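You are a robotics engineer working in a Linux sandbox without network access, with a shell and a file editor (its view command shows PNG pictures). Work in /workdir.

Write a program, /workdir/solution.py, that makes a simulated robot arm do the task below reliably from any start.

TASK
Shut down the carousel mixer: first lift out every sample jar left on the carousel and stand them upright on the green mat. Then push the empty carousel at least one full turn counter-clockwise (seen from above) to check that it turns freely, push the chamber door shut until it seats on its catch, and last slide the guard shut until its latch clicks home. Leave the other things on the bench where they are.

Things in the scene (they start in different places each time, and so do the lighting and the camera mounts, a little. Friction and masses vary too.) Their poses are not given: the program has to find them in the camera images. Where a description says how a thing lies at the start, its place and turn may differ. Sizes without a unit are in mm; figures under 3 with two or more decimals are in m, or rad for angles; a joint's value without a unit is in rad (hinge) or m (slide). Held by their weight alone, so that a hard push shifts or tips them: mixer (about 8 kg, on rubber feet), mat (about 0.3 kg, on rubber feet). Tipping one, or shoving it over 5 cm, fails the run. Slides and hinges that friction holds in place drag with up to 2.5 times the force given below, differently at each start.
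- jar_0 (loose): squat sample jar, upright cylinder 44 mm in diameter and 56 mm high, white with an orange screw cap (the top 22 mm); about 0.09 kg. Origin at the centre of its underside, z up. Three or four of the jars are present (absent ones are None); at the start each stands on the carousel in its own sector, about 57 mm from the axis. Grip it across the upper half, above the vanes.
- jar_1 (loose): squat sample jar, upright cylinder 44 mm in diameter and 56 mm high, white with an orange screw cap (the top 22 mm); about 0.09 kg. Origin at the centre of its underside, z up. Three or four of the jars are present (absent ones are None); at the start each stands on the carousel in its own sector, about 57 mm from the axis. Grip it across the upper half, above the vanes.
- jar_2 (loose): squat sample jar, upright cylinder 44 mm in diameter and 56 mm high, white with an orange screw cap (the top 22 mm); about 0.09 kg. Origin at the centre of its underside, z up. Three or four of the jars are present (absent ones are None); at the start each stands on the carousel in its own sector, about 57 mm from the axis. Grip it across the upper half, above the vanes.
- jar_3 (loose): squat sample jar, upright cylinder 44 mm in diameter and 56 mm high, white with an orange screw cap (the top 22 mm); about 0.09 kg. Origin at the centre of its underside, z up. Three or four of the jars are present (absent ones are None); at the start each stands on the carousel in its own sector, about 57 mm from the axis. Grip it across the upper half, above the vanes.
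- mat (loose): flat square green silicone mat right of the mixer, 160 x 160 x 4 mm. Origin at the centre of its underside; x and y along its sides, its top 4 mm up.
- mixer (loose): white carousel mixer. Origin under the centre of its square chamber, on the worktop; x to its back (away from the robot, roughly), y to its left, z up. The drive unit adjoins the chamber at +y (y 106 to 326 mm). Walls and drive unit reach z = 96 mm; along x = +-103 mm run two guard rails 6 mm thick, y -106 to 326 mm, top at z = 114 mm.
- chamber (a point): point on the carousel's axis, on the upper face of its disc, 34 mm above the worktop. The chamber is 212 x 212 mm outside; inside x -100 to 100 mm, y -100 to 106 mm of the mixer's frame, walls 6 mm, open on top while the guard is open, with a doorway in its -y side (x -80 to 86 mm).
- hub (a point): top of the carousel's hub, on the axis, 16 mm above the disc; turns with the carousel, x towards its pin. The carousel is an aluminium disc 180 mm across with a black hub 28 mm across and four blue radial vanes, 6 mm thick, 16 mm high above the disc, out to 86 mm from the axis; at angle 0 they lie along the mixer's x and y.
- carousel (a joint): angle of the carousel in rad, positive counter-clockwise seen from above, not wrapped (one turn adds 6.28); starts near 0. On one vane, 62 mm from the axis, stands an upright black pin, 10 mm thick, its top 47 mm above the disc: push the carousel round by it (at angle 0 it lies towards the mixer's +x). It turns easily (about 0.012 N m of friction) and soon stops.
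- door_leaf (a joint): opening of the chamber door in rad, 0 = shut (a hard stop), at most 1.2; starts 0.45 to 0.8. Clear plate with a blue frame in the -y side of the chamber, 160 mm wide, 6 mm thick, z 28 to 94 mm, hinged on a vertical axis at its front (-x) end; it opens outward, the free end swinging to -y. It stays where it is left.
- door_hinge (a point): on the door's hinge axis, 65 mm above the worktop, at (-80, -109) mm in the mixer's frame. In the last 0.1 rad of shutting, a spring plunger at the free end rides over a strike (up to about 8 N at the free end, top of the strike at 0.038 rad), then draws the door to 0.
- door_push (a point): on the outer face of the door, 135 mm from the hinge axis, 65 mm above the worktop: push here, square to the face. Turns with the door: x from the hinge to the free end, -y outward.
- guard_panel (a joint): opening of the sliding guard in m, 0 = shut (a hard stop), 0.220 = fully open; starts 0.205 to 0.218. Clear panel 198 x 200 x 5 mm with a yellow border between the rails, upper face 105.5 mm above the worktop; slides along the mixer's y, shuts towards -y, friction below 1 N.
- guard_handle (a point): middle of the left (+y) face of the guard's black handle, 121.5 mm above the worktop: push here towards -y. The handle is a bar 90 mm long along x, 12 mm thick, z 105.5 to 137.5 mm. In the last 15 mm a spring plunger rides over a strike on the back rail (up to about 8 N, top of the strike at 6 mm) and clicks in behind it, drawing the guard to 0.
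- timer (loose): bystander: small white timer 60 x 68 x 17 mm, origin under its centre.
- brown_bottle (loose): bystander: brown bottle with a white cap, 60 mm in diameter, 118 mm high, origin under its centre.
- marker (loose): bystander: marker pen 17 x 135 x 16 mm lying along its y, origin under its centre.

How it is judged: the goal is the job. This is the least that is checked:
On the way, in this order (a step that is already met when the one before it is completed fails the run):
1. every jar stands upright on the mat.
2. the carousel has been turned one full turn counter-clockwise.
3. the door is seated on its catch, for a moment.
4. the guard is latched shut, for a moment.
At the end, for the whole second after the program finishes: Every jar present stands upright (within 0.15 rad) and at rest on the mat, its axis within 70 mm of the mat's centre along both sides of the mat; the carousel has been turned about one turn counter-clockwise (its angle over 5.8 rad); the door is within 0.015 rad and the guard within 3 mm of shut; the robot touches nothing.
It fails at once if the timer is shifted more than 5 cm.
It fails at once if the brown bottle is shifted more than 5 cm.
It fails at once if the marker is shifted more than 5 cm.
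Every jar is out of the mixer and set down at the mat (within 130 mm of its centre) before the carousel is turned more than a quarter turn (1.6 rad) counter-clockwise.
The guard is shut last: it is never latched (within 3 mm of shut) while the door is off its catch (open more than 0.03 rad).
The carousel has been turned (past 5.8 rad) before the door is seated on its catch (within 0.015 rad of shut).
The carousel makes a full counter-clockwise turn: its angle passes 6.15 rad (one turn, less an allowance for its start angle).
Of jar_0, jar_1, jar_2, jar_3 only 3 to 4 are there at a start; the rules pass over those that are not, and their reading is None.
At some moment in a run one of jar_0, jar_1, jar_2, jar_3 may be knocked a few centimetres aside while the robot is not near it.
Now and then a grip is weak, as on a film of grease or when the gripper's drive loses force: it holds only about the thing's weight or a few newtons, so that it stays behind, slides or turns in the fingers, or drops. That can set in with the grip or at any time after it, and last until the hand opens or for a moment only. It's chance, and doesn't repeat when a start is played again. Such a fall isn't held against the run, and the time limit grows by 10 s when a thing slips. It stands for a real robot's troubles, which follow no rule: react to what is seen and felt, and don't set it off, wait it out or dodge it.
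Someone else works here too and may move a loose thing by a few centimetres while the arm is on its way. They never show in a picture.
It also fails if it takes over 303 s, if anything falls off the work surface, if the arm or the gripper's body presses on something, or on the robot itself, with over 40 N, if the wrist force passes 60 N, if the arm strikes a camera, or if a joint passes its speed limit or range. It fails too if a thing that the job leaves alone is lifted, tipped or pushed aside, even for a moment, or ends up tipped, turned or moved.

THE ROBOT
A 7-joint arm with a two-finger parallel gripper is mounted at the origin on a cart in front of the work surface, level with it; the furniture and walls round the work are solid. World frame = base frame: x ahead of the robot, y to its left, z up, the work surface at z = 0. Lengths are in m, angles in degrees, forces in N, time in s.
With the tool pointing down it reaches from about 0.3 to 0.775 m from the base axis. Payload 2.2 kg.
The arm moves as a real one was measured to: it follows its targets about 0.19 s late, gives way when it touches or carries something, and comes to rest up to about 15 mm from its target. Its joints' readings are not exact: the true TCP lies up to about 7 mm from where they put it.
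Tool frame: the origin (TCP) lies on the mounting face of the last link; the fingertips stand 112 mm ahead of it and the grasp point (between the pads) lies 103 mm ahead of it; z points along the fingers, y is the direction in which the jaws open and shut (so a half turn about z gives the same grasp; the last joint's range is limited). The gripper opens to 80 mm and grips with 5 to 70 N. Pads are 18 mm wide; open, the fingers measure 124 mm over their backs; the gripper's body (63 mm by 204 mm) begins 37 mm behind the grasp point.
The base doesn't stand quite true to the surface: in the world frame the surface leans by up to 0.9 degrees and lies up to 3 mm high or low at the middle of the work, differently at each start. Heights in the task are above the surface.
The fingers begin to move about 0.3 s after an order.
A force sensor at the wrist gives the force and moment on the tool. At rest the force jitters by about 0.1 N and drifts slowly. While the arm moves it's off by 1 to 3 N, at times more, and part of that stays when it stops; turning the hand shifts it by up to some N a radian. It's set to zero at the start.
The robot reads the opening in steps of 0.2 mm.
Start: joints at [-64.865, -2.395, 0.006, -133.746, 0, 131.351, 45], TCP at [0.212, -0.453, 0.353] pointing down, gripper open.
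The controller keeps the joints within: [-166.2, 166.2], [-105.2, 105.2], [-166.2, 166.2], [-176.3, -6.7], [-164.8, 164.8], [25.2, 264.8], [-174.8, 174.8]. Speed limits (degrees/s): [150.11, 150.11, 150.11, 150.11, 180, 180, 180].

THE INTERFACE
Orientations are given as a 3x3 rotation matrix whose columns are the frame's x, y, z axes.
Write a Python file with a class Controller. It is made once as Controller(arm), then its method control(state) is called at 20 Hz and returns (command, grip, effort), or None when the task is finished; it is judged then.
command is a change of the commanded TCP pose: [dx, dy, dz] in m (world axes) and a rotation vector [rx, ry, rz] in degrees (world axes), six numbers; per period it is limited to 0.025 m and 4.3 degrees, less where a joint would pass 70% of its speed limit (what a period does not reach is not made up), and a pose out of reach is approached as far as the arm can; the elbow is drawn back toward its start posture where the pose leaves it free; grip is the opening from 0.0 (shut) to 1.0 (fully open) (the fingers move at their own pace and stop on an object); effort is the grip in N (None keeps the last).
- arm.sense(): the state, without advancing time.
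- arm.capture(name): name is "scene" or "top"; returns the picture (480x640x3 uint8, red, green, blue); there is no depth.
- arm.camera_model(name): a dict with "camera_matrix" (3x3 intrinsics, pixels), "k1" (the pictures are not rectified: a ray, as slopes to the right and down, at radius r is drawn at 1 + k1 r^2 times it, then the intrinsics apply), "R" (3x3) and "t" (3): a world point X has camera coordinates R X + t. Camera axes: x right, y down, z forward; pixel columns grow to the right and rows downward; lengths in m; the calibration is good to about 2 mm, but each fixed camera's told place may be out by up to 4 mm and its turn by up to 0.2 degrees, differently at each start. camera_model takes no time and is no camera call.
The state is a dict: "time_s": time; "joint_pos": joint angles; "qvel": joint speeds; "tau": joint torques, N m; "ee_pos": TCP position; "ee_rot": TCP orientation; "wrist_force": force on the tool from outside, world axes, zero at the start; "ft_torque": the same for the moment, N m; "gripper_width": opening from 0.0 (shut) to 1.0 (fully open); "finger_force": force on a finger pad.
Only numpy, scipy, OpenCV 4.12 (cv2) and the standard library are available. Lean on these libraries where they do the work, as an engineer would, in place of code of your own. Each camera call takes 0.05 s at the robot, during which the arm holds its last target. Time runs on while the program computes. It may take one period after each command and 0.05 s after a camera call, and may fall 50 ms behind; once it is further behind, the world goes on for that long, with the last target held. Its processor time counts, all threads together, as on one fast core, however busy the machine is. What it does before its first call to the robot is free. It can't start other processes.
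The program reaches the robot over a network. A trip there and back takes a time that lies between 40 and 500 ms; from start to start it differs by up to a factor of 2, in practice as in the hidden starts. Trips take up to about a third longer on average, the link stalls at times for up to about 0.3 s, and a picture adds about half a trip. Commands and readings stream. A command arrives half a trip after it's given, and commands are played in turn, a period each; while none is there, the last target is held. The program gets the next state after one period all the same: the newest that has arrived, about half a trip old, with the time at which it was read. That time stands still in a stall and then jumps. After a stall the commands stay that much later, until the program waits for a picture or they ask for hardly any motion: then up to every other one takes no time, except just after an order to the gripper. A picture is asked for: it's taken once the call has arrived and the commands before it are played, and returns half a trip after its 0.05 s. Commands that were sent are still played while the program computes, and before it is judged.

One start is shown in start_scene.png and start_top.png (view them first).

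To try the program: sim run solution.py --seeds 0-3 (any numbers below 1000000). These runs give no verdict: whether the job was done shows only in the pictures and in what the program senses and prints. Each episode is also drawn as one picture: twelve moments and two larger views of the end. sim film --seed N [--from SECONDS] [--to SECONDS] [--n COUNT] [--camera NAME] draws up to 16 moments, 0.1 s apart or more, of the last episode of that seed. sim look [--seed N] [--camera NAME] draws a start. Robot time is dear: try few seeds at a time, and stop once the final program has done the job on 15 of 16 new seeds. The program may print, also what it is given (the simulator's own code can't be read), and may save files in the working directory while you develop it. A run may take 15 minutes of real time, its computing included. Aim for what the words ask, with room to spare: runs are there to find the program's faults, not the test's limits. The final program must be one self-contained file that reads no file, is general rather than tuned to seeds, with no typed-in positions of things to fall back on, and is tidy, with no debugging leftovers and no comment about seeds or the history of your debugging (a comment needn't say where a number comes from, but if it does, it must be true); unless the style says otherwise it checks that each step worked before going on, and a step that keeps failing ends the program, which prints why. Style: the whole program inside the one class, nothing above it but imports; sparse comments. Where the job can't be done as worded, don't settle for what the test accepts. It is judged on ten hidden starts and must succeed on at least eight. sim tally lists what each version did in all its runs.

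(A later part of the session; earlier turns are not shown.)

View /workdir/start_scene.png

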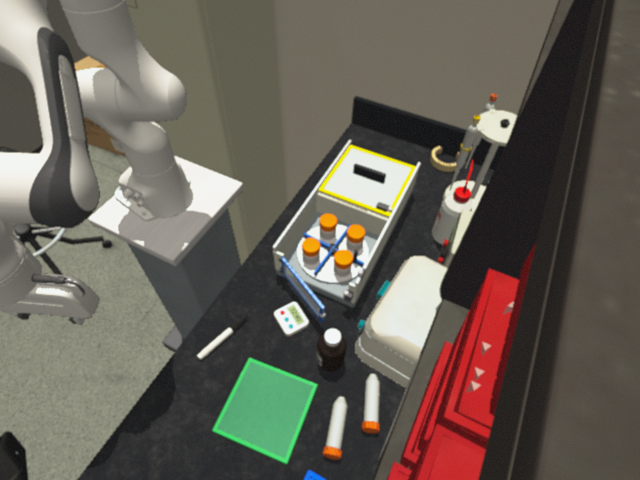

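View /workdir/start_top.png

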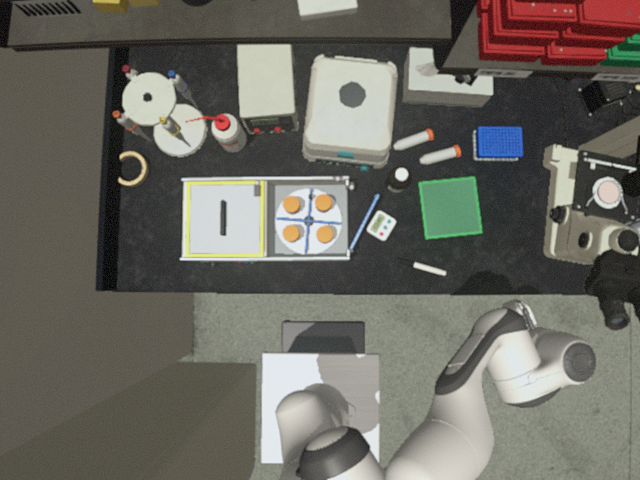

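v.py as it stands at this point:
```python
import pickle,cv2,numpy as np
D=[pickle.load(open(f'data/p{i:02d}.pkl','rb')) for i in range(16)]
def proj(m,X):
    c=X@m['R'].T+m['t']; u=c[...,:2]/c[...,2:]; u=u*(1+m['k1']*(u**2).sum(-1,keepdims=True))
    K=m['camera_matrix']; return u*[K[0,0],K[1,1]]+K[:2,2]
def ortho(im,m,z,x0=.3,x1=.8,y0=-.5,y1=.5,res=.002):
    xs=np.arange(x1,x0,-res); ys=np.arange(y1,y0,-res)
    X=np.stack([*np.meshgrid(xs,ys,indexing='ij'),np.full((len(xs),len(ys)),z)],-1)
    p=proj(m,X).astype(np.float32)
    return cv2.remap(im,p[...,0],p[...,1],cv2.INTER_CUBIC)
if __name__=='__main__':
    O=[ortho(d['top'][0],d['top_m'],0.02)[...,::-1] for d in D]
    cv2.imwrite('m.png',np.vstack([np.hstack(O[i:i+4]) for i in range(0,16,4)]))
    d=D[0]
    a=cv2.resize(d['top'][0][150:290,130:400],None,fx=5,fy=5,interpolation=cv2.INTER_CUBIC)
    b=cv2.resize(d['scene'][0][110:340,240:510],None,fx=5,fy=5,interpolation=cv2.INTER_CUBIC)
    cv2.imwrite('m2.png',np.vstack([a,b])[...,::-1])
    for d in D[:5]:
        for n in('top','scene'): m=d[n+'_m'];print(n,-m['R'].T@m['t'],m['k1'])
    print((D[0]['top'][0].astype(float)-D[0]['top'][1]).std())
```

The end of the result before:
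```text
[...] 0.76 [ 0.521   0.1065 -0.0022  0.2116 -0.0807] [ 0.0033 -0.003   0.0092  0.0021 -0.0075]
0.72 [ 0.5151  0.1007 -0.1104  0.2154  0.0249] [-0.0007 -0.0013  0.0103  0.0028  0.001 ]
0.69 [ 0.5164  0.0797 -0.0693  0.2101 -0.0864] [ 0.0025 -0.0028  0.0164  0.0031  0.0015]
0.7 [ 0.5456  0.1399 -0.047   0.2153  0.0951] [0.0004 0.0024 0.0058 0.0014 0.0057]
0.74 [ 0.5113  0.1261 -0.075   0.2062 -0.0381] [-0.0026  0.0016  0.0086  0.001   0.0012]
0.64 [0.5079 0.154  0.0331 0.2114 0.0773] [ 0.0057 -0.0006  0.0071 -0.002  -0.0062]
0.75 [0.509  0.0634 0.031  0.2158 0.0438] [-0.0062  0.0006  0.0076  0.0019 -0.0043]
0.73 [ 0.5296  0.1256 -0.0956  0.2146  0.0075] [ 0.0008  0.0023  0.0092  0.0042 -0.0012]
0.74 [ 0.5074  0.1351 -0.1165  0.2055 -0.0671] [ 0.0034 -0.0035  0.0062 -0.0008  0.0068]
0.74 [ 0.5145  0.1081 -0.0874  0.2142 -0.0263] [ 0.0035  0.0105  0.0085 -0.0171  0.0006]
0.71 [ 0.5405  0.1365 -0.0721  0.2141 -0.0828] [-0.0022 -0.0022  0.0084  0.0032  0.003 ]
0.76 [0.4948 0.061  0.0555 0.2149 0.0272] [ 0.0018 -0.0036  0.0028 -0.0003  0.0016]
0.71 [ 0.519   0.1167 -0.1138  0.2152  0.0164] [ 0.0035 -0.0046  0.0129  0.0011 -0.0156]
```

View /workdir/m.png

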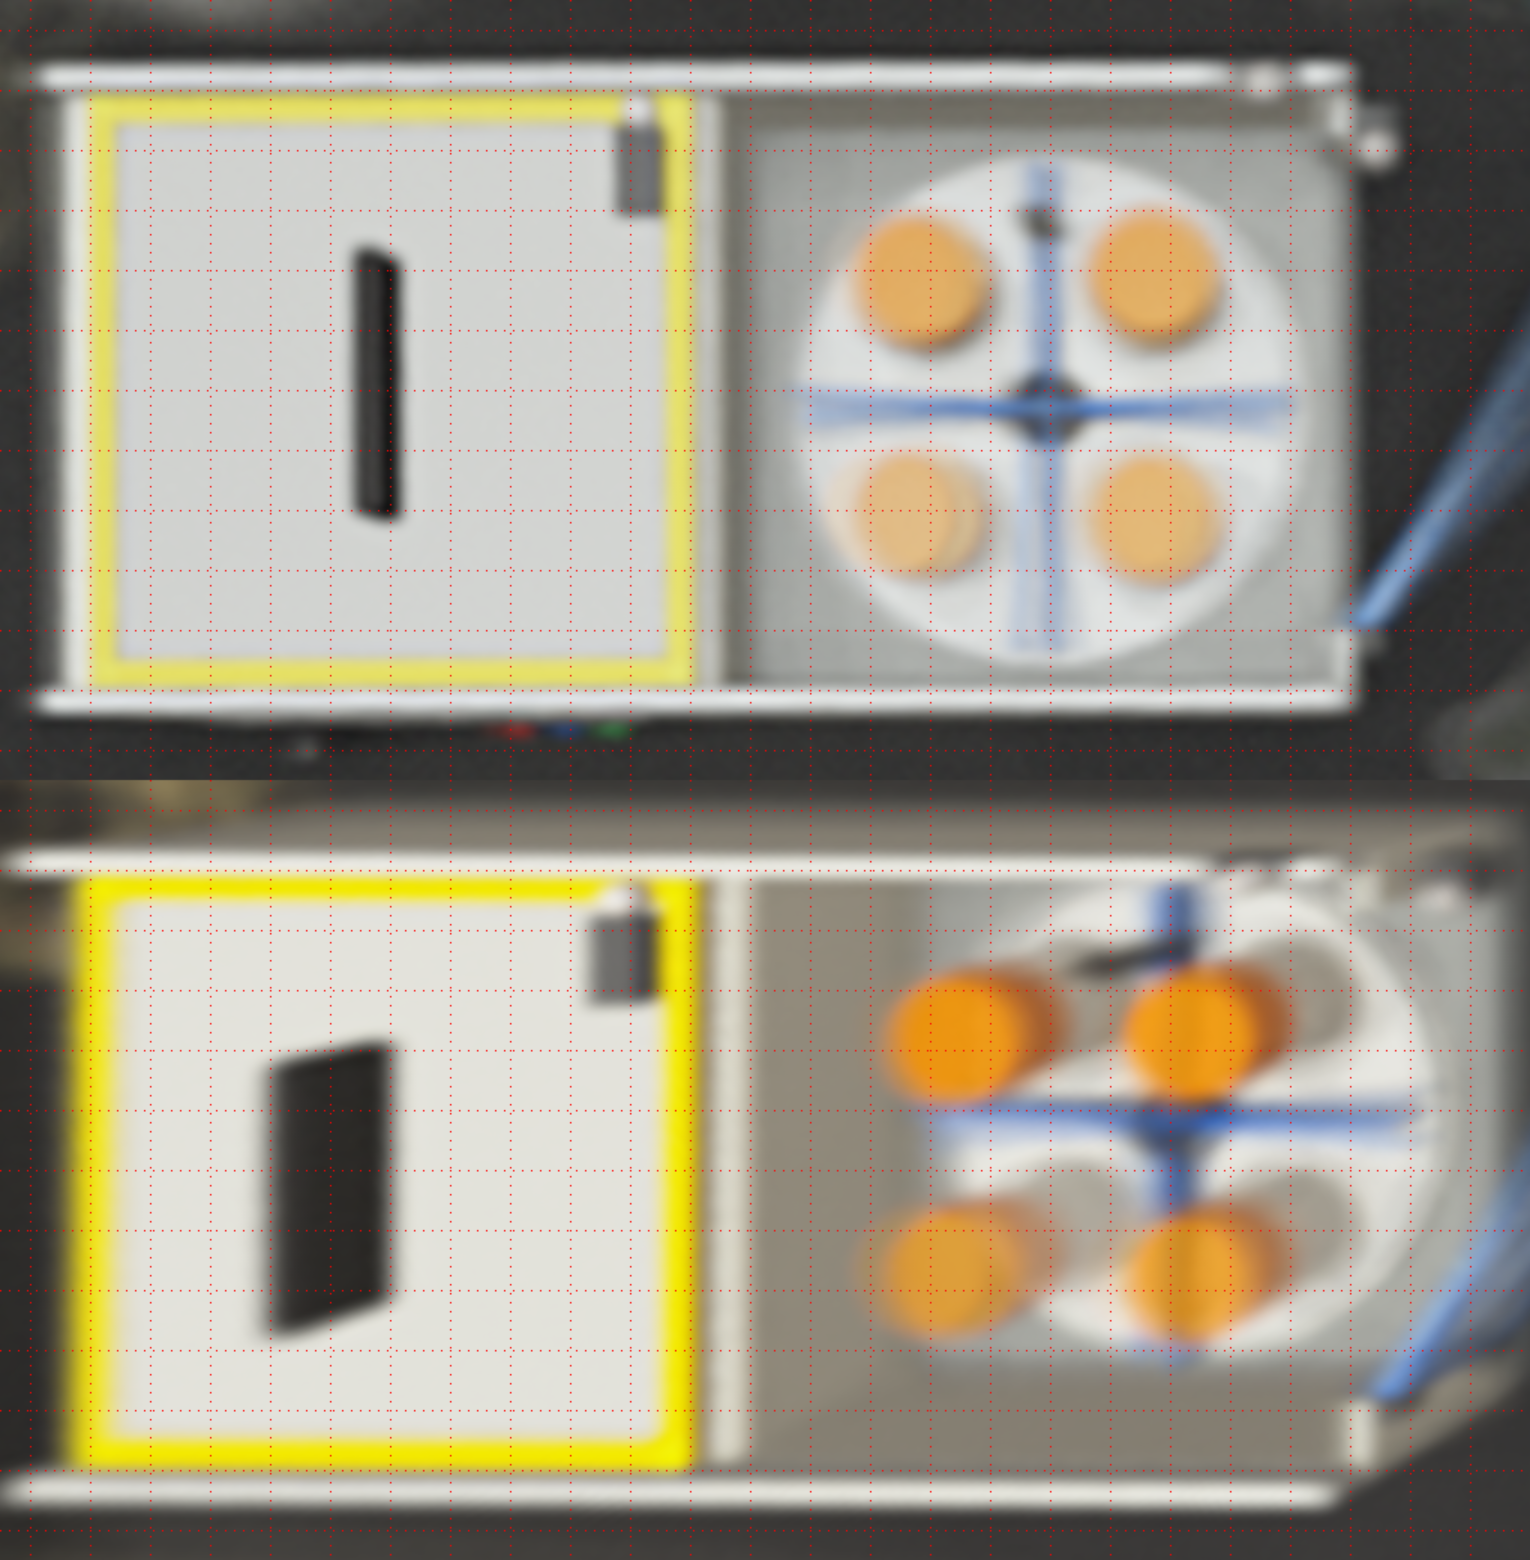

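```bash
cd /workdir; cat > v4.py <<'E'
from v import *
d=D[2];rows=[]
for z in (0.03,.08,.13,.18):
    a=ortho(d['top'][0],d['top_m'],z,.55,.95,-.75,.55,.0015);b=ortho(d['scene'][0],d['scene_m'],z,.55,.95,-.75,.55,.0015)
    r=np.hstack([a,b])
    for x in np.arange(.6,.95,.05): r[int((.95-x)/.0015),::5]=(0,255,255)
    for k in (0,a.shape[1]):
      for y in np.arange(-.7,.55,.1): r[::5,k+int((.55-y)/.0015)]=(0,255,255)
    rows.append(r)
cv2.imwrite('m.png',np.vstack(rows)[...,::-1])
E
python3 v4.py
cat > exp1.py <<'E'
import numpy as np, pickle
from scipy.spatial.transform import Rotation as Ro
def down(a):
    y=np.array([np.cos(a),np.sin(a),0]);z=np.array([0,0,-1.]);return np.c_[np.cross(y,z),y,z]
class Controller:
    def __init__(s,arm): s.arm=arm;s.g=s.run();s.L=[];s.grip=1;s.tag=''
    def control(s,st):
        s.st=st
        c=next(s.g,None)
        if c is None: pickle.dump(s.L,open('/workdir/e1.pkl','wb'));return None
        s.L.append((dict(st),s.p.copy(),s.R.copy(),s.tag))
        return c,s.grip,40
    def step(s,p,R):
        c=np.r_[p-s.p,Ro.from_matrix(R@s.R.T).as_rotvec(degrees=True)];s.p=p.copy();s.R=R;return c
    def hold(s,t):
        for _ in range(int(t*20)): yield np.zeros(6)
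    def mv(s,p,R,T):
        p0,R0=s.p,s.R;w=Ro.from_matrix(R@R0.T).as_rotvec();n=int(T*20)
        for i in range(1,n+1):
            u=i/n;u=u*u*(3-2*u)
            yield s.step(p0+(np.array(p)-p0)*u,Ro.from_rotvec(w*u).as_matrix()@R0)
    def run(s):
        s.p=s.st['ee_pos'].copy();s.R=s.st['ee_rot'].copy();s.grip=0
        c=np.array([.5225,.1303,0]);a=-.122;R=down(a-np.pi/2)
        s.tag='go';yield from s.mv([.54,.28,.30],R,3.5);yield from s.hold(1)
        s.tag='down';yield from s.mv([.54,.28,.245],R,1);yield from s.hold(1)
        f0=s.st['wrist_force'].copy();s.tag='touch'
        for i in range(120):
            if s.st['wrist_force'][2]-f0[2]>8:break
            yield s.step(s.p+[0,0,-.0006],R)
        yield from s.hold(1)
        s.tag='up';yield from s.mv([.54,.28,.28],R,1)
        s.tag='c';yield from s.mv(c+[.062,0,.26],R,1.5);yield from s.hold(1)
        pickle.dump({n:s.arm.capture(n) for n in('top','scene')},open('/workdir/e1i.pkl','wb'))
        s.tag='circ'
        for t in np.linspace(0,6.28,160): yield s.step(c+[.062*np.cos(t),.062*np.sin(t),.26],R)
        yield from s.hold(1)
        s.tag='small'
        for v in ([.002,0,0],[.002,0,0],[-.002,0,0],[-.002,0,0],[0,0,-.002],[0,0,-.002]):
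            yield s.step(s.p+v,R);yield from s.hold(.7)
        s.tag='rot';s.grip=1;yield from s.mv(s.p,down(a-np.pi/4),1.2);yield from s.hold(1)
        yield from s.mv(s.p,down(a-3*np.pi/4),2);yield from s.hold(1)
E
sim run exp1.py --seeds 0
cat > pl.py <<'E'
import pickle,numpy as np
from scipy.spatial.transform import Rotation as Ro
np.set_printoptions(precision=1,suppress=True,linewidth=200)
L=pickle.load(open('e1.pkl','rb'))
for i,(s,p,R,t) in enumerate(L):
    if i%(2 if t=='touch' else 5)==0: print(i,t,round(s['time_s'],2),p*1e3,(s['ee_pos']-p)*1e3,Ro.from_matrix(s['ee_rot']@R.T).as_rotvec(degrees=True),s['wrist_force'],round(s['gripper_width'],2),round(s['joint_pos'][6]))
E
python3 pl.py
```

View /workdir/m.png

```text
seed 0: ran (34.34 s)
  peaks (forces smoothed over 0.04 s; joint_speed as a share of its limit): {'wrist_N': 10.57, 'joint_speed': 0.35}
seed 0 drawn, picture: /workdir/pics/film_18_0.png
1 run
0 go 0.0 [ 212.4 -451.7  352. ] [-0.2 -0.4  0. ] [ 0.  0. -0.] [0. 0. 0.] 1.0 45
5 go 0.19 [ 219.  -436.9  350.9] [ -6.8 -15.2   1.1] [ 0.   0.  -1.2] [0. 0. 0.] 1.0 45
10 go 0.45 [ 233.9 -403.6  348.6] [-19.  -44.8   0.4] [ 0.4  0.2 -3.4] [-0.3 -0.5  0.5] 0.93 45
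15 go 0.7 [ 255.7 -354.9  345.1] [-25.9 -71.5  -1.9] [ 1.1  0.8 -4.6] [-1.2 -0.5 -0.1] 0.63 45
20 go 0.95 [ 283.  -294.   340.8] [-30.7 -89.7   0.3] [ 1.1  1.3 -5.7] [-1.  -1.2 -0.6] 0.32 46
25 go 1.2 [ 314.3 -224.2  335.8] [ -34.5 -101.3    2.2] [ 1.   1.5 -6.7] [ 0.4  0.8 -0.5] 0.03 48
30 go 1.44 [ 348.1 -148.6  330.5] [ -38.7 -110.1    3.8] [ 0.8  1.6 -7.5] [-0.6 -1.2 -0.3] 0.01 51
35 go 1.7 [383.1 -70.4 324.9] [ -40.7 -109.3    5.1] [ 0.4  1.5 -7.7] [-0.9  0.1 -0.1] 0.01 55
40 go 1.95 [417.8   7.1 319.4] [ -45.3 -107.2    7.4] [-0.3  1.1 -7.7] [ 0.8  0.  -0.5] 0.01 60
45 go 2.2 [450.8  80.8 314.2] [ -53.3 -101.9    9.4] [-1.1  0.4 -7.5] [-2.7 -0.4  0.1] 0.01 65
50 go 2.45 [480.7 147.5 309.4] [-53.3 -94.6  11. ] [-0.8 -0.1 -7.2] [-1.6  0.9 -0.4] 0.01 71
55 go 2.7 [505.9 203.9 305.4] [-48.2 -83.6  10.5] [-0.8 -0.3 -6.1] [-1.7  0.8 -1. ] 0.01 78
60 go 2.94 [525.1 246.8 302.4] [-40.7 -67.9   8.3] [-0.1 -0.9 -4.8] [-0.6  0.6 -0.2] 0.01 83
65 go 3.2 [536.9 273.1 300.5] [-29.4 -43.9   4.6] [ 0.7 -1.  -3. ] [-2.1 -0.6 -0.2] 0.01 86
70 go 3.45 [540. 280. 300.] [-15.7 -18.9   1.2] [ 0.9 -0.6 -1. ] [-2.  -0.1  0.5] 0.01 86
75 go 3.69 [540. 280. 300.] [-6.9 -4.3 -1.8] [ 0.9 -0.5 -0.1] [-1.8 -0.3 -0.2] 0.01 86
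80 go 3.95 [540. 280. 300.] [-4.1 -3.3 -2.9] [ 0.3 -0.7 -0.1] [-2.  -0.3 -0.2] 0.01 86
85 go 4.2 [540. 280. 300.] [-3.2 -3.1 -3.9] [-0.2 -0.9 -0.2] [-1.8 -0.4  0.1] 0.01 86
90 down 4.45 [540.  280.  299.6] [-2.8 -2.4 -4.5] [-0.3 -0.9 -0.5] [-1.9 -0.3 -0.3] 0.01 86
95 down 4.7 [540.  280.  288.1] [-2.2 -2.1  6.3] [-0.3 -0.8 -0.5] [-2.  -0.4  0. ] 0.01 86
100 down 4.95 [540.  280.  268.4] [-2.2 -2.3 23.7] [-0.6 -0.7 -0.5] [-1.7 -0.2  0.2] 0.01 85
105 down 5.2 [540.  280.  250.7] [-2.5 -2.3 27.7] [-1.1  0.1 -0.5] [-2.  -1.2 -0.3] 0.01 85
110 down 5.45 [540. 280. 245.] [-1.5 -1.9 12.4] [-1.1  0.3 -0.5] [-2.1 -0.6  0. ] 0.01 85
115 down 5.69 [540. 280. 245.] [-1.  -1.8 -0.1] [-1.1  0.5 -0.5] [-1.8 -0.6 -0.1] 0.01 85
120 down 5.95 [540. 280. 245.] [-0.9 -1.6 -1.4] [-1.1  0.4 -0.5] [-1.6 -0.5  0. ] 0.01 85
125 down 6.2 [540. 280. 245.] [-0.9 -1.5 -1.8] [-1.1  0.5 -0.5] [-1.7 -0.4  0. ] 0.01 84
130 touch 6.45 [540.  280.  244.4] [-0.9 -1.5 -1.6] [-1.1  0.5 -0.5] [-1.8 -0.3 -0.1] 0.01 84
132 touch 6.55 [540.  280.  243.2] [-0.9 -1.5 -0.6] [-1.1  0.5 -0.5] [-1.8 -0.5 -0.1] 0.01 84
134 touch 6.65 [540. 280. 242.] [-0.9 -1.5  0.5] [-1.1  0.5 -0.5] [-1.8 -0.5 -0.2] 0.01 84
136 touch 6.75 [540.  280.  240.8] [-0.8 -1.5  1.6] [-1.1  0.5 -0.5] [-1.6 -0.3  0.2] 0.01 84
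138 touch 6.85 [540.  280.  239.6] [-0.8 -1.5  2.7] [-1.1  0.5 -0.5] [-1.6 -0.4  0.1] 0.01 84
140 touch 6.95 [540.  280.  238.4] [-0.7 -1.5  3.8] [-1.1  0.4 -0.5] [-1.9 -0.2  0.1] 0.01 83
142 touch 7.05 [540.  280.  237.2] [-0.7 -1.4  4.9] [-1.1  0.4 -0.5] [-1.8 -0.5  0.1] 0.01 83
144 touch 7.15 [540. 280. 236.] [-0.6 -1.4  5.6] [-1.1  0.4 -0.5] [-1.9 -0.2  0.2] 0.01 83
146 touch 7.24 [540.  280.  234.8] [-0.6 -1.4  5.9] [-1.1  0.4 -0.5] [-1.6 -0.1 -0.2] 0.01 83
148 touch 7.35 [540.  280.  233.6] [-0.6 -1.4  5.6] [-1.1  0.4 -0.5] [-1.5 -0.3  0.2] 0.01 83
150 touch 7.45 [540.  280.  232.4] [-0.6 -1.4  5.5] [-1.1  0.4 -0.5] [-1.7 -0.4 -0. ] 0.01 83
152 touch 7.55 [540.  280.  231.2] [-0.6 -1.4  5.4] [-1.1  0.4 -0.5] [-1.5 -0.3  0. ] 0.01 83
154 touch 7.65 [540. 280. 230.] [-0.6 -1.4  5.3] [-1.1  0.4 -0.5] [-1.8 -0.5 -0.1] 0.01 83
156 touch 7.75 [540.  280.  228.8] [-0.5 -1.4  5.3] [-1.1  0.4 -0.5] [-1.9 -0.2 -0.1] 0.01 83
158 touch 7.85 [540.  280.  227.6] [-0.5 -1.3  5.4] [-1.1  0.4 -0.5] [-1.6 -0.4  0. ] 0.01 83
160 touch 7.95 [540.  280.  226.4] [-0.5 -1.3  5.4] [-1.1  0.4 -0.5] [-1.7 -0.3  0. ] 0.01 83
162 touch 8.05 [540.  280.  225.2] [-0.5 -1.3  5.4] [-1.1  0.4 -0.5] [-1.7 -0.1 -0.2] 0.01 83
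164 touch 8.15 [540. 280. 224.] [-0.5 -1.3  5.4] [-1.1  0.4 -0.5] [-1.9 -0.4  0.1] 0.01 83
166 touch 8.25 [540.  280.  222.8] [-0.5 -1.3  5.4] [-1.   0.4 -0.5] [-1.8 -0.7  0.3] 0.01 83
168 touch 8.35 [540.  280.  221.6] [-0.5 -1.3  5.5] [-1.   0.4 -0.5] [-3.2 -1.4  4.5] 0.01 83
170 touch 8.45 [540.  280.  220.4] [-0.5 -1.3  6.6] [-1.   0.4 -0.5] [-3.8 -1.5  5. ] 0.01 82
172 touch 8.55 [540.  280.  219.2] [-0.5 -1.3  7.7] [-1.   0.4 -0.5] [-4.  -1.6  5.3] 0.01 82
174 touch 8.65 [540. 280. 218.] [-0.5 -1.3  8.9] [-1.   0.4 -0.5] [-4.2 -2.   5.9] 0.01 82
176 touch 8.75 [540.  280.  216.8] [-0.5 -1.3 10.1] [-1.   0.4 -0.5] [-4.4 -1.8  6.3] 0.01 82
178 touch 8.85 [540.  280.  215.6] [-0.5 -1.2 11.3] [-1.   0.4 -0.5] [-4.4 -1.7  6.3] 0.01 82
180 touch 8.95 [540.  280.  214.4] [-0.5 -1.1 12.5] [-1.   0.4 -0.5] [-4.9 -1.8  6.9] 0.01 82
182 touch 9.05 [540.  280.  213.2] [-0.6 -1.  13.7] [-1.   0.4 -0.5] [-4.9 -2.   7.4] 0.01 82
184 touch 9.15 [540.  280.  212.6] [-0.6 -0.8 14.2] [-0.9  0.3 -0.4] [-4.8 -1.9  8.1] 0.01 82
186 touch 9.25 [540.  280.  212.6] [-0.7 -0.6 14.2] [-0.9  0.3 -0.4] [-5.1 -1.8  8.9] 0.01 82
188 touch 9.35 [540.  280.  212.6] [-0.8 -0.5 14.2] [-0.9  0.3 -0.4] [-5.  -1.8  9.3] 0.01 82
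190 touch 9.45 [540.  280.  212.6] [-0.8 -0.3 14.2] [-0.9  0.2 -0.4] [-5.1 -1.8  9.2] 0.01 82
192 touch 9.55 [540.  280.  212.6] [-0.8 -0.3 14.2] [-0.8  0.2 -0.4] [-5.1 -1.8  9.3] 0.01 82
194 touch 9.65 [540.  280.  212.6] [-0.8 -0.2 14.2] [-0.8  0.2 -0.4] [-5.2 -2.   9.5] 0.01 82
196 touch 9.75 [540.  280.  212.6] [-0.8 -0.2 14.2] [-0.8  0.2 -0.4] [-5.3 -2.   9.5] 0.01 82
198 touch 9.85 [540.  280.  212.6] [-0.8 -0.2 14.2] [-0.8  0.2 -0.4] [-5.1 -1.8  9.8] 0.01 82
200 touch 9.95 [540.  280.  212.6] [-0.8 -0.2 14.2] [-0.8  0.2 -0.4] [-5.2 -1.8  9.8] 0.01 82
202 touch 10.05 [540.  280.  212.6] [-0.8 -0.1 14.2] [-0.8  0.2 -0.4] [-5.3 -1.9  9.7] 0.01 82
205 up 10.2 [540.  280.  214.5] [-0.8 -0.1 12.3] [-0.8  0.2 -0.4] [-5.3 -2.   9.9] 0.01 82
210 up 10.45 [540.  280.  231.6] [-0.8 -0.1 -4.9] [-0.8  0.2 -0.4] [-5.2 -1.8 10. ] 0.01 82
215 up 10.7 [540.  280.  256.3] [ -0.7  -0.1 -29.1] [-0.8  0.2 -0.4] [-2.9 -0.8  1.2] 0.01 82
220 up 10.95 [540.  280.  275.9] [  1.1  -0.6 -39.5] [-0.5 -0.5 -0.5] [-1.2 -0.9 -0.7] 0.01 81
225 c 11.2 [540.6 278.1 279.7] [  1.1   1.4 -18.7] [-0.4 -0.9 -0.5] [-2.5  0.2 -0.3] 0.01 81
230 c 11.45 [546.1 259.4 277.2] [-5.2 19.8 -2.9] [-0.3 -1.1 -0.5] [-2.1 -0.3 -0. ] 0.01 81
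235 c 11.7 [555.7 227.3 273. ] [-10.5  42.7   1. ] [-0.6 -1.1 -0.4] [-2.1 -0.5  0.2] 0.01 80
240 c 11.94 [566.7 190.3 268. ] [-12.8  54.3   2.2] [-1.  -0.6 -0.4] [-1.1 -0.3 -0.2] 0.01 77
245 c 12.2 [576.7 156.6 263.5] [-11.   48.5   2.2] [-1.3  0.  -0.5] [-1.6 -1.1  0.7] 0.01 73
250 c 12.45 [583.3 134.5 260.6] [-7.9 33.7  2.3] [-1.3  0.5 -0.6] [-2.8 -0.4  0.6] 0.01 69
255 c 12.7 [584.5 130.3 260. ] [-2.8 10.5  1.6] [-1.3  0.6 -0.6] [-1.9 -1.4 -0.1] 0.01 66
260 c 12.95 [584.5 130.3 260. ] [-0.6  0.1  1.3] [-1.2  0.6 -0.5] [-1.9 -1.   0. ] 0.01 65
265 c 13.2 [584.5 130.3 260. ] [-0.6 -0.   1.3] [-1.2  0.6 -0.5] [-1.7 -0.3  0.2] 0.01 65
270 c 13.45 [584.5 130.3 260. ] [-0.6 -0.   1.3] [-1.2  0.6 -0.5] [-2.  -0.4  0.1] 0.01 65
275 circ 14.13 [584.5 132.7 260. ] [-0.6 -2.5  1.3] [-1.2  0.6 -0.5] [-1.8 -0.5 -0. ] 0.01 65
280 circ 14.38 [582.8 144.9 260. ] [  1.1 -14.3   1.3] [-1.2  0.6 -0.5] [-1.9 -1.1  0. ] 0.01 65
285 circ 14.63 [578.7 156.4 260. ] [  3.4 -18.6   1.2] [-0.9  0.6  0.2] [-1.8 -0.9 -0.3] 0.01 65
290 circ 14.88 [572.5 166.9 260. ] [  7.1 -18.7   1.1] [-0.7  0.7  0.5] [-2.  -1.2 -0.5] 0.01 66
295 circ 15.12 [564.4 176.  260. ] [ 11.8 -16.4   0.5] [-0.6  0.7  0.5] [-2.3 -0.3  0.2] 0.01 67
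300 circ 15.38 [554.6 183.4 260. ] [ 16.1 -12.9  -2.5] [-0.5  0.8  0.5] [-1.9 -1.  -0. ] 0.01 68
305 circ 15.63 [543.5 188.6 260. ] [20.6 -9.4 -6.3] [-0.5  1.   0.4] [-1.3 -0.6 -0.1] 0.01 69
310 circ 15.88 [531.7 191.6 260. ] [23.  -5.9 -7. ] [-0.4  1.   0.4] [-1.4 -0.3 -0.1] 0.01 70
315 circ 16.12 [519.5 192.2 260. ] [24.3 -2.7 -6.5] [-0.4  1.1  0.3] [-1.6 -0.4 -0.3] 0.01 71
320 circ 16.38 [507.4 190.4 260. ] [24.   0.6 -6.5] [-0.4  1.1  0.3] [-2.3 -0.8 -0. ] 0.01 72
325 circ 16.63 [495.9 186.3 260. ] [23.4  3.7 -6.5] [-0.4  1.1  0.3] [-1.8 -0.2 -0.1] 0.01 72
330 circ 16.88 [485.4 180.  260. ] [22.2  6.7 -6.5] [-0.4  1.1  0.3] [-1.1 -0.8  0.3] 0.01 72
335 circ 17.13 [476.4 171.8 260. ] [19.7 10.7 -6.4] [-0.4  1.1  0.3] [-1.9 -0.3  0.8] 0.01 72
340 circ 17.38 [469.2 161.9 260. ] [15.9 16.2 -6.2] [-0.4  1.2  0.3] [-1.8 -0.7 -0.3] 0.01 72
345 circ 17.63 [464.  150.8 260. ] [12.4 19.4 -6.1] [-0.5  1.1 -0.2] [-1.8  0.3 -0.7] 0.01 72
350 circ 17.88 [461.1 138.9 260. ] [ 9.  20.7 -5.9] [-0.5  1.1 -0.7] [-1.7  0.  -0.2] 0.01 72
355 circ 18.13 [460.6 126.7 260. ] [ 5.6 20.9 -5.7] [-0.6  1.1 -0.7] [-2.3 -0.3 -0.1] 0.01 70
360 circ 18.38 [462.5 114.7 260. ] [ 2.  20.5 -5.4] [-0.6  1.1 -0.7] [-1.4 -0.2  0.7] 0.01 69
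365 circ 18.63 [466.7 103.2 260. ] [-1.5 19.6 -5.2] [-0.6  1.1 -0.7] [-2.1  0.  -0.5] 0.01 68
370 circ 18.88 [473.1  92.8 260. ] [-5.2 18.  -5. ] [-0.6  1.  -0.7] [-1.5 -0.1  0.1] 0.01 66
375 circ 19.13 [481.5  83.8 260. ] [-10.7  15.4  -4.9] [-0.6  1.  -0.7] [-2.  -0.7  0.1] 0.01 65
380 circ 19.38 [491.4  76.7 260. ] [-16.9  12.4  -3.3] [-0.5  0.7 -0.6] [-2.2 -0.5 -0.5] 0.01 63
385 circ 19.63 [502.5  71.6 260. ] [-21.4   9.4   0.6] [-0.4  0.1 -0.6] [-2.1  0.2  0.2] 0.01 62
390 circ 19.88 [514.4  68.8 260. ] [-23.9   6.5   1.1] [-0.4 -0.3 -0.5] [-2.6 -0.9 -0.5] 0.01 61
395 circ 20.13 [526.6  68.4 260. ] [-24.    2.9   0.3] [-0.5 -0.8 -0.5] [-1.7 -0.8 -0. ] 0.01 61
400 circ 20.38 [538.7  70.5 260. ] [-23.8  -0.8  -0.3] [-0.5 -1.1 -0.5] [-1.7 -0.6 -0. ] 0.01 60
405 circ 20.63 [550.1  74.8 260. ] [-23.1  -4.6  -0.2] [-0.6 -1.1 -0.5] [-1.7 -0.9 -0.5] 0.01 60
410 circ 20.88 [560.5  81.3 260. ] [-22.   -9.3  -0.1] [-0.7 -1.1 -0.5] [-1.6 -0.9 -0. ] 0.01 60
415 circ 21.13 [569.4  89.7 260. ] [-19.5 -12.6  -0.2] [-0.7 -1.1 -0.1] [-1.7 -0.   0. ] 0.01 60
420 circ 21.38 [576.4  99.7 260. ] [-16.8 -15.8  -0.4] [-0.6 -1.1  0.4] [-2.1 -0.2 -0.1] 0.01 60
425 circ 21.63 [581.4 110.8 260. ] [-13.6 -18.9  -0.5] [-0.4 -1.1  0.6] [-1.7 -0.4 -0.3] 0.01 61
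430 circ 21.88 [584.  122.8 260. ] [-10.2 -21.4  -0.7] [-0.3 -1.   0.5] [-1.8 -1.   0.1] 0.01 62
435 circ 22.13 [584.5 130.1 260. ] [ -6.7 -16.3  -0.9] [-0.1 -1.   0.5] [-1.8 -0.6 -0. ] 0.01 63
440 circ 22.38 [584.5 130.1 260. ] [-5.1 -5.  -1.1] [-0.  -1.   0.5] [-1.8  0.3 -0.1] 0.01 64
445 circ 22.63 [584.5 130.1 260. ] [-4.7 -3.5 -1.4] [-0.  -0.9  0.5] [-1.8 -0.6 -0.1] 0.01 64
450 circ 22.88 [584.5 130.1 260. ] [-4.7 -3.5 -1.4] [-0.  -0.9  0.5] [-1.7 -0.4 -0.1] 0.01 64
455 small 23.13 [586.5 130.1 260. ] [-6.7 -3.5 -1.4] [-0.  -0.9  0.5] [-1.6 -0.5  0.1] 0.01 64
460 small 23.38 [586.5 130.1 260. ] [-6.2 -3.4 -1.2] [-0.  -0.9  0.5] [-1.8 -0.3 -0. ] 0.01 64
465 small 23.63 [586.5 130.1 260. ] [-5.  -3.1 -1.2] [-0.  -0.9  0.5] [-1.7 -0.6 -0. ] 0.01 64
470 small 23.88 [588.5 130.1 260. ] [-6.8 -3.1 -1.3] [-0.  -0.9  0.5] [-1.9 -0.5 -0.1] 0.01 64
475 small 24.13 [588.5 130.1 260. ] [-6.3 -2.9 -1.1] [-0.  -0.9  0.5] [-1.8 -0.5 -0. ] 0.01 64
480 small 24.38 [588.5 130.1 260. ] [-5.1 -2.7 -1.2] [-0.  -0.9  0.5] [-1.8 -0.7 -0. ] 0.01 64
485 small 24.63 [586.5 130.1 260. ] [-2.9 -2.6 -1.3] [-0.  -0.9  0.5] [-1.9 -0.5 -0.1] 0.01 64
490 small 24.88 [586.5 130.1 260. ] [-2.9 -2.6 -1.3] [-0.  -0.9  0.5] [-1.9 -0.5  0.1] 0.01 64
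495 small 25.13 [586.5 130.1 260. ] [-2.9 -2.6 -1.3] [-0.  -0.9  0.5] [-1.8 -0.5  0.1] 0.01 64
500 small 25.38 [584.5 130.1 260. ] [-0.9 -2.6 -1.3] [-0.  -0.9  0.5] [-1.8 -0.6 -0.1] 0.01 64
505 small 25.63 [584.5 130.1 260. ] [-1.  -2.6 -1.3] [-0.  -0.9  0.5] [-1.9 -0.7  0.1] 0.01 64
510 small 25.88 [584.5 130.1 260. ] [-1.  -2.6 -1.4] [-0.  -0.9  0.5] [-1.8 -0.5  0.1] 0.01 64
515 small 26.13 [584.5 130.1 258. ] [-1.  -2.7  0.6] [-0.  -0.9  0.5] [-2.  -0.6 -0.1] 0.01 64
520 small 26.38 [584.5 130.1 258. ] [-1.  -2.7  0.4] [-0.  -0.9  0.5] [-2.1 -0.9  0.1] 0.01 64
525 small 26.63 [584.5 130.1 258. ] [-1.1 -2.7 -0.7] [-0.1 -0.8  0.5] [-2.  -0.5 -0.1] 0.01 64
530 small 26.88 [584.5 130.1 256. ] [-1.1 -2.7  1.3] [-0.1 -0.8  0.5] [-2.1 -0.7  0.1] 0.01 64
535 small 27.13 [584.5 130.1 256. ] [-1.2 -2.7  0.8] [-0.1 -0.7  0.5] [-1.9 -0.7  0.1] 0.01 64
540 small 27.38 [584.5 130.1 256. ] [-1.4 -2.7 -0.6] [-0.1 -0.6  0.5] [-1.9 -0.4 -0.1] 0.01 64
545 rot 27.63 [584.5 130.1 256. ] [-1.4 -2.7 -0.6] [-0.1 -0.6 -0.4] [-1.7 -0.3 -0. ] 0.01 64
550 rot 27.88 [584.5 130.1 256. ] [-1.4 -2.7 -0.6] [-0.1 -0.6 -8.8] [-1.8 -0.5 -0.2] 0.01 64
555 rot 28.13 [584.5 130.1 256. ] [-1.9 -0.3 -0.6] [  0.1  -0.6 -17.7] [-1.9  0.   0. ] 0.13 60
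560 rot 28.38 [584.5 130.1 256. ] [-2.3  1.4 -0.5] [  0.2  -0.6 -19.6] [-1.7 -0.8  0.2] 0.44 49
565 rot 28.63 [584.5 130.1 256. ] [-2.   0.4 -0.3] [  0.2  -0.6 -14.7] [-2.2 -1.2 -0.2] 0.75 36
570 rot 28.88 [584.5 130.1 256. ] [-1.9  0.  -0.2] [ 0.3 -0.6 -5.2] [-3.1 -2.1  0.1] 0.99 26
575 rot 29.13 [584.5 130.1 256. ] [-1.9 -0.1 -0.1] [ 0.3 -0.6 -1.6] [-2.3 -1.9  0.2] 1.0 23
580 rot 29.38 [584.5 130.1 256. ] [-1.9 -0.1 -0.1] [ 0.3 -0.6 -1.1] [-2.5 -2.  -0.1] 1.0 22
585 rot 29.63 [584.5 130.1 256. ] [-1.9 -0.1 -0.1] [ 0.3 -0.6 -0.9] [-2.4 -1.9 -0.2] 1.0 22
590 rot 29.88 [584.5 130.1 256. ] [-1.9 -0.1 -0.1] [ 0.3 -0.6  0.6] [-2.3 -1.6 -0.1] 1.0 22
595 rot 30.13 [584.5 130.1 256. ] [-1.7 -0.8 -0.2] [ 0.2 -0.6  8.4] [-2.7 -1.7  0.1] 1.0 22
600 rot 30.38 [584.5 130.1 256. ] [-1.3 -2.9 -0.4] [-0.2 -0.6 17.5] [-1.9 -1.5 -0.5] 1.0 26
605 rot 30.62 [584.5 130.1 256. ] [-1.5 -2.3 -0.6] [-0.3 -0.6 28.9] [-2.9 -2.1 -0.4] 1.0 30
610 rot 30.88 [584.5 130.1 256. ] [-1.4 -2.7 -0.8] [-0.4 -0.5 33.2] [-2.5 -1.1  0.1] 1.0 42
615 rot 31.13 [584.5 130.1 256. ] [-1.5 -2.3 -0.7] [-0.5 -0.5 33.1] [-1.8 -1.1  0.2] 1.0 57
620 rot 31.38 [584.5 130.1 256. ] [-1.5 -2.2 -0.5] [-0.5 -0.6 28.7] [-1.8 -0.1 -0.3] 1.0 72
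625 rot 31.63 [584.5 130.1 256. ] [-1.5 -2.1 -0.7] [-0.6 -0.6 20.1] [-1.2  0.7  0.4] 1.0 87
630 rot 31.88 [584.5 130.1 256. ] [-1.6 -1.9 -0.8] [-0.5 -0.7  8.8] [-1.   0.5 -0.1] 1.0 99
635 rot 32.13 [584.5 130.1 256. ] [-1.6 -1.8 -0.9] [-0.5 -0.7  2.3] [-0.7  0.3  0.2] 1.0 105
640 rot 32.38 [584.5 130.1 256. ] [-1.6 -1.8 -0.9] [-0.5 -0.7  0.9] [-0.6  0.2 -0.1] 1.0 107
645 rot 32.63 [584.5 130.1 256. ] [-1.6 -1.8 -0.9] [-0.5 -0.7  0.6] [-0.4  0.   0. ] 1.0 107
```

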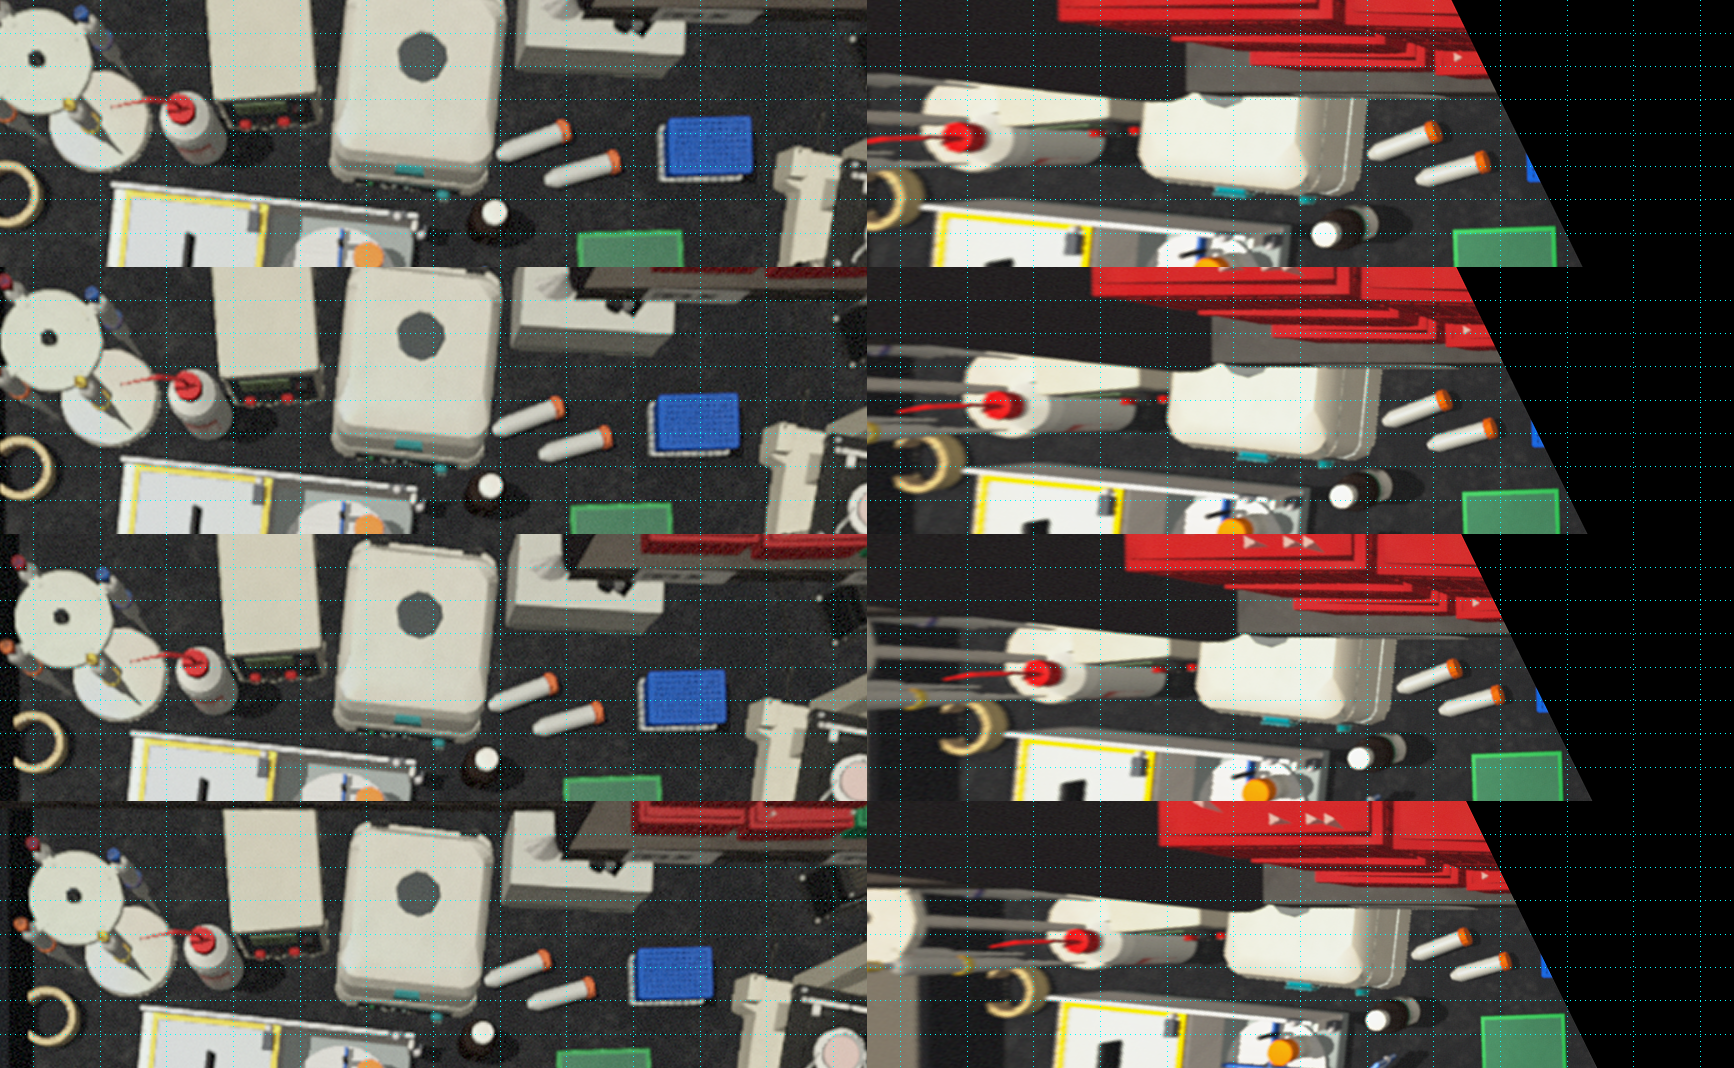

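```bash
cd /workdir; python3 -c "
import pickle,cv2,numpy as np
d=pickle.load(open('e1i.pkl','rb'))
cv2.imwrite('m.png',cv2.resize(np.hstack([d['top'][60:400,120:500],d['scene'][20:360,200:580]])[...,::-1],None,fx=2.4,fy=2.4,interpolation=cv2.INTER_CUBIC))"
```

View /workdir/m.png

View /workdir/pics/film_18_0.png

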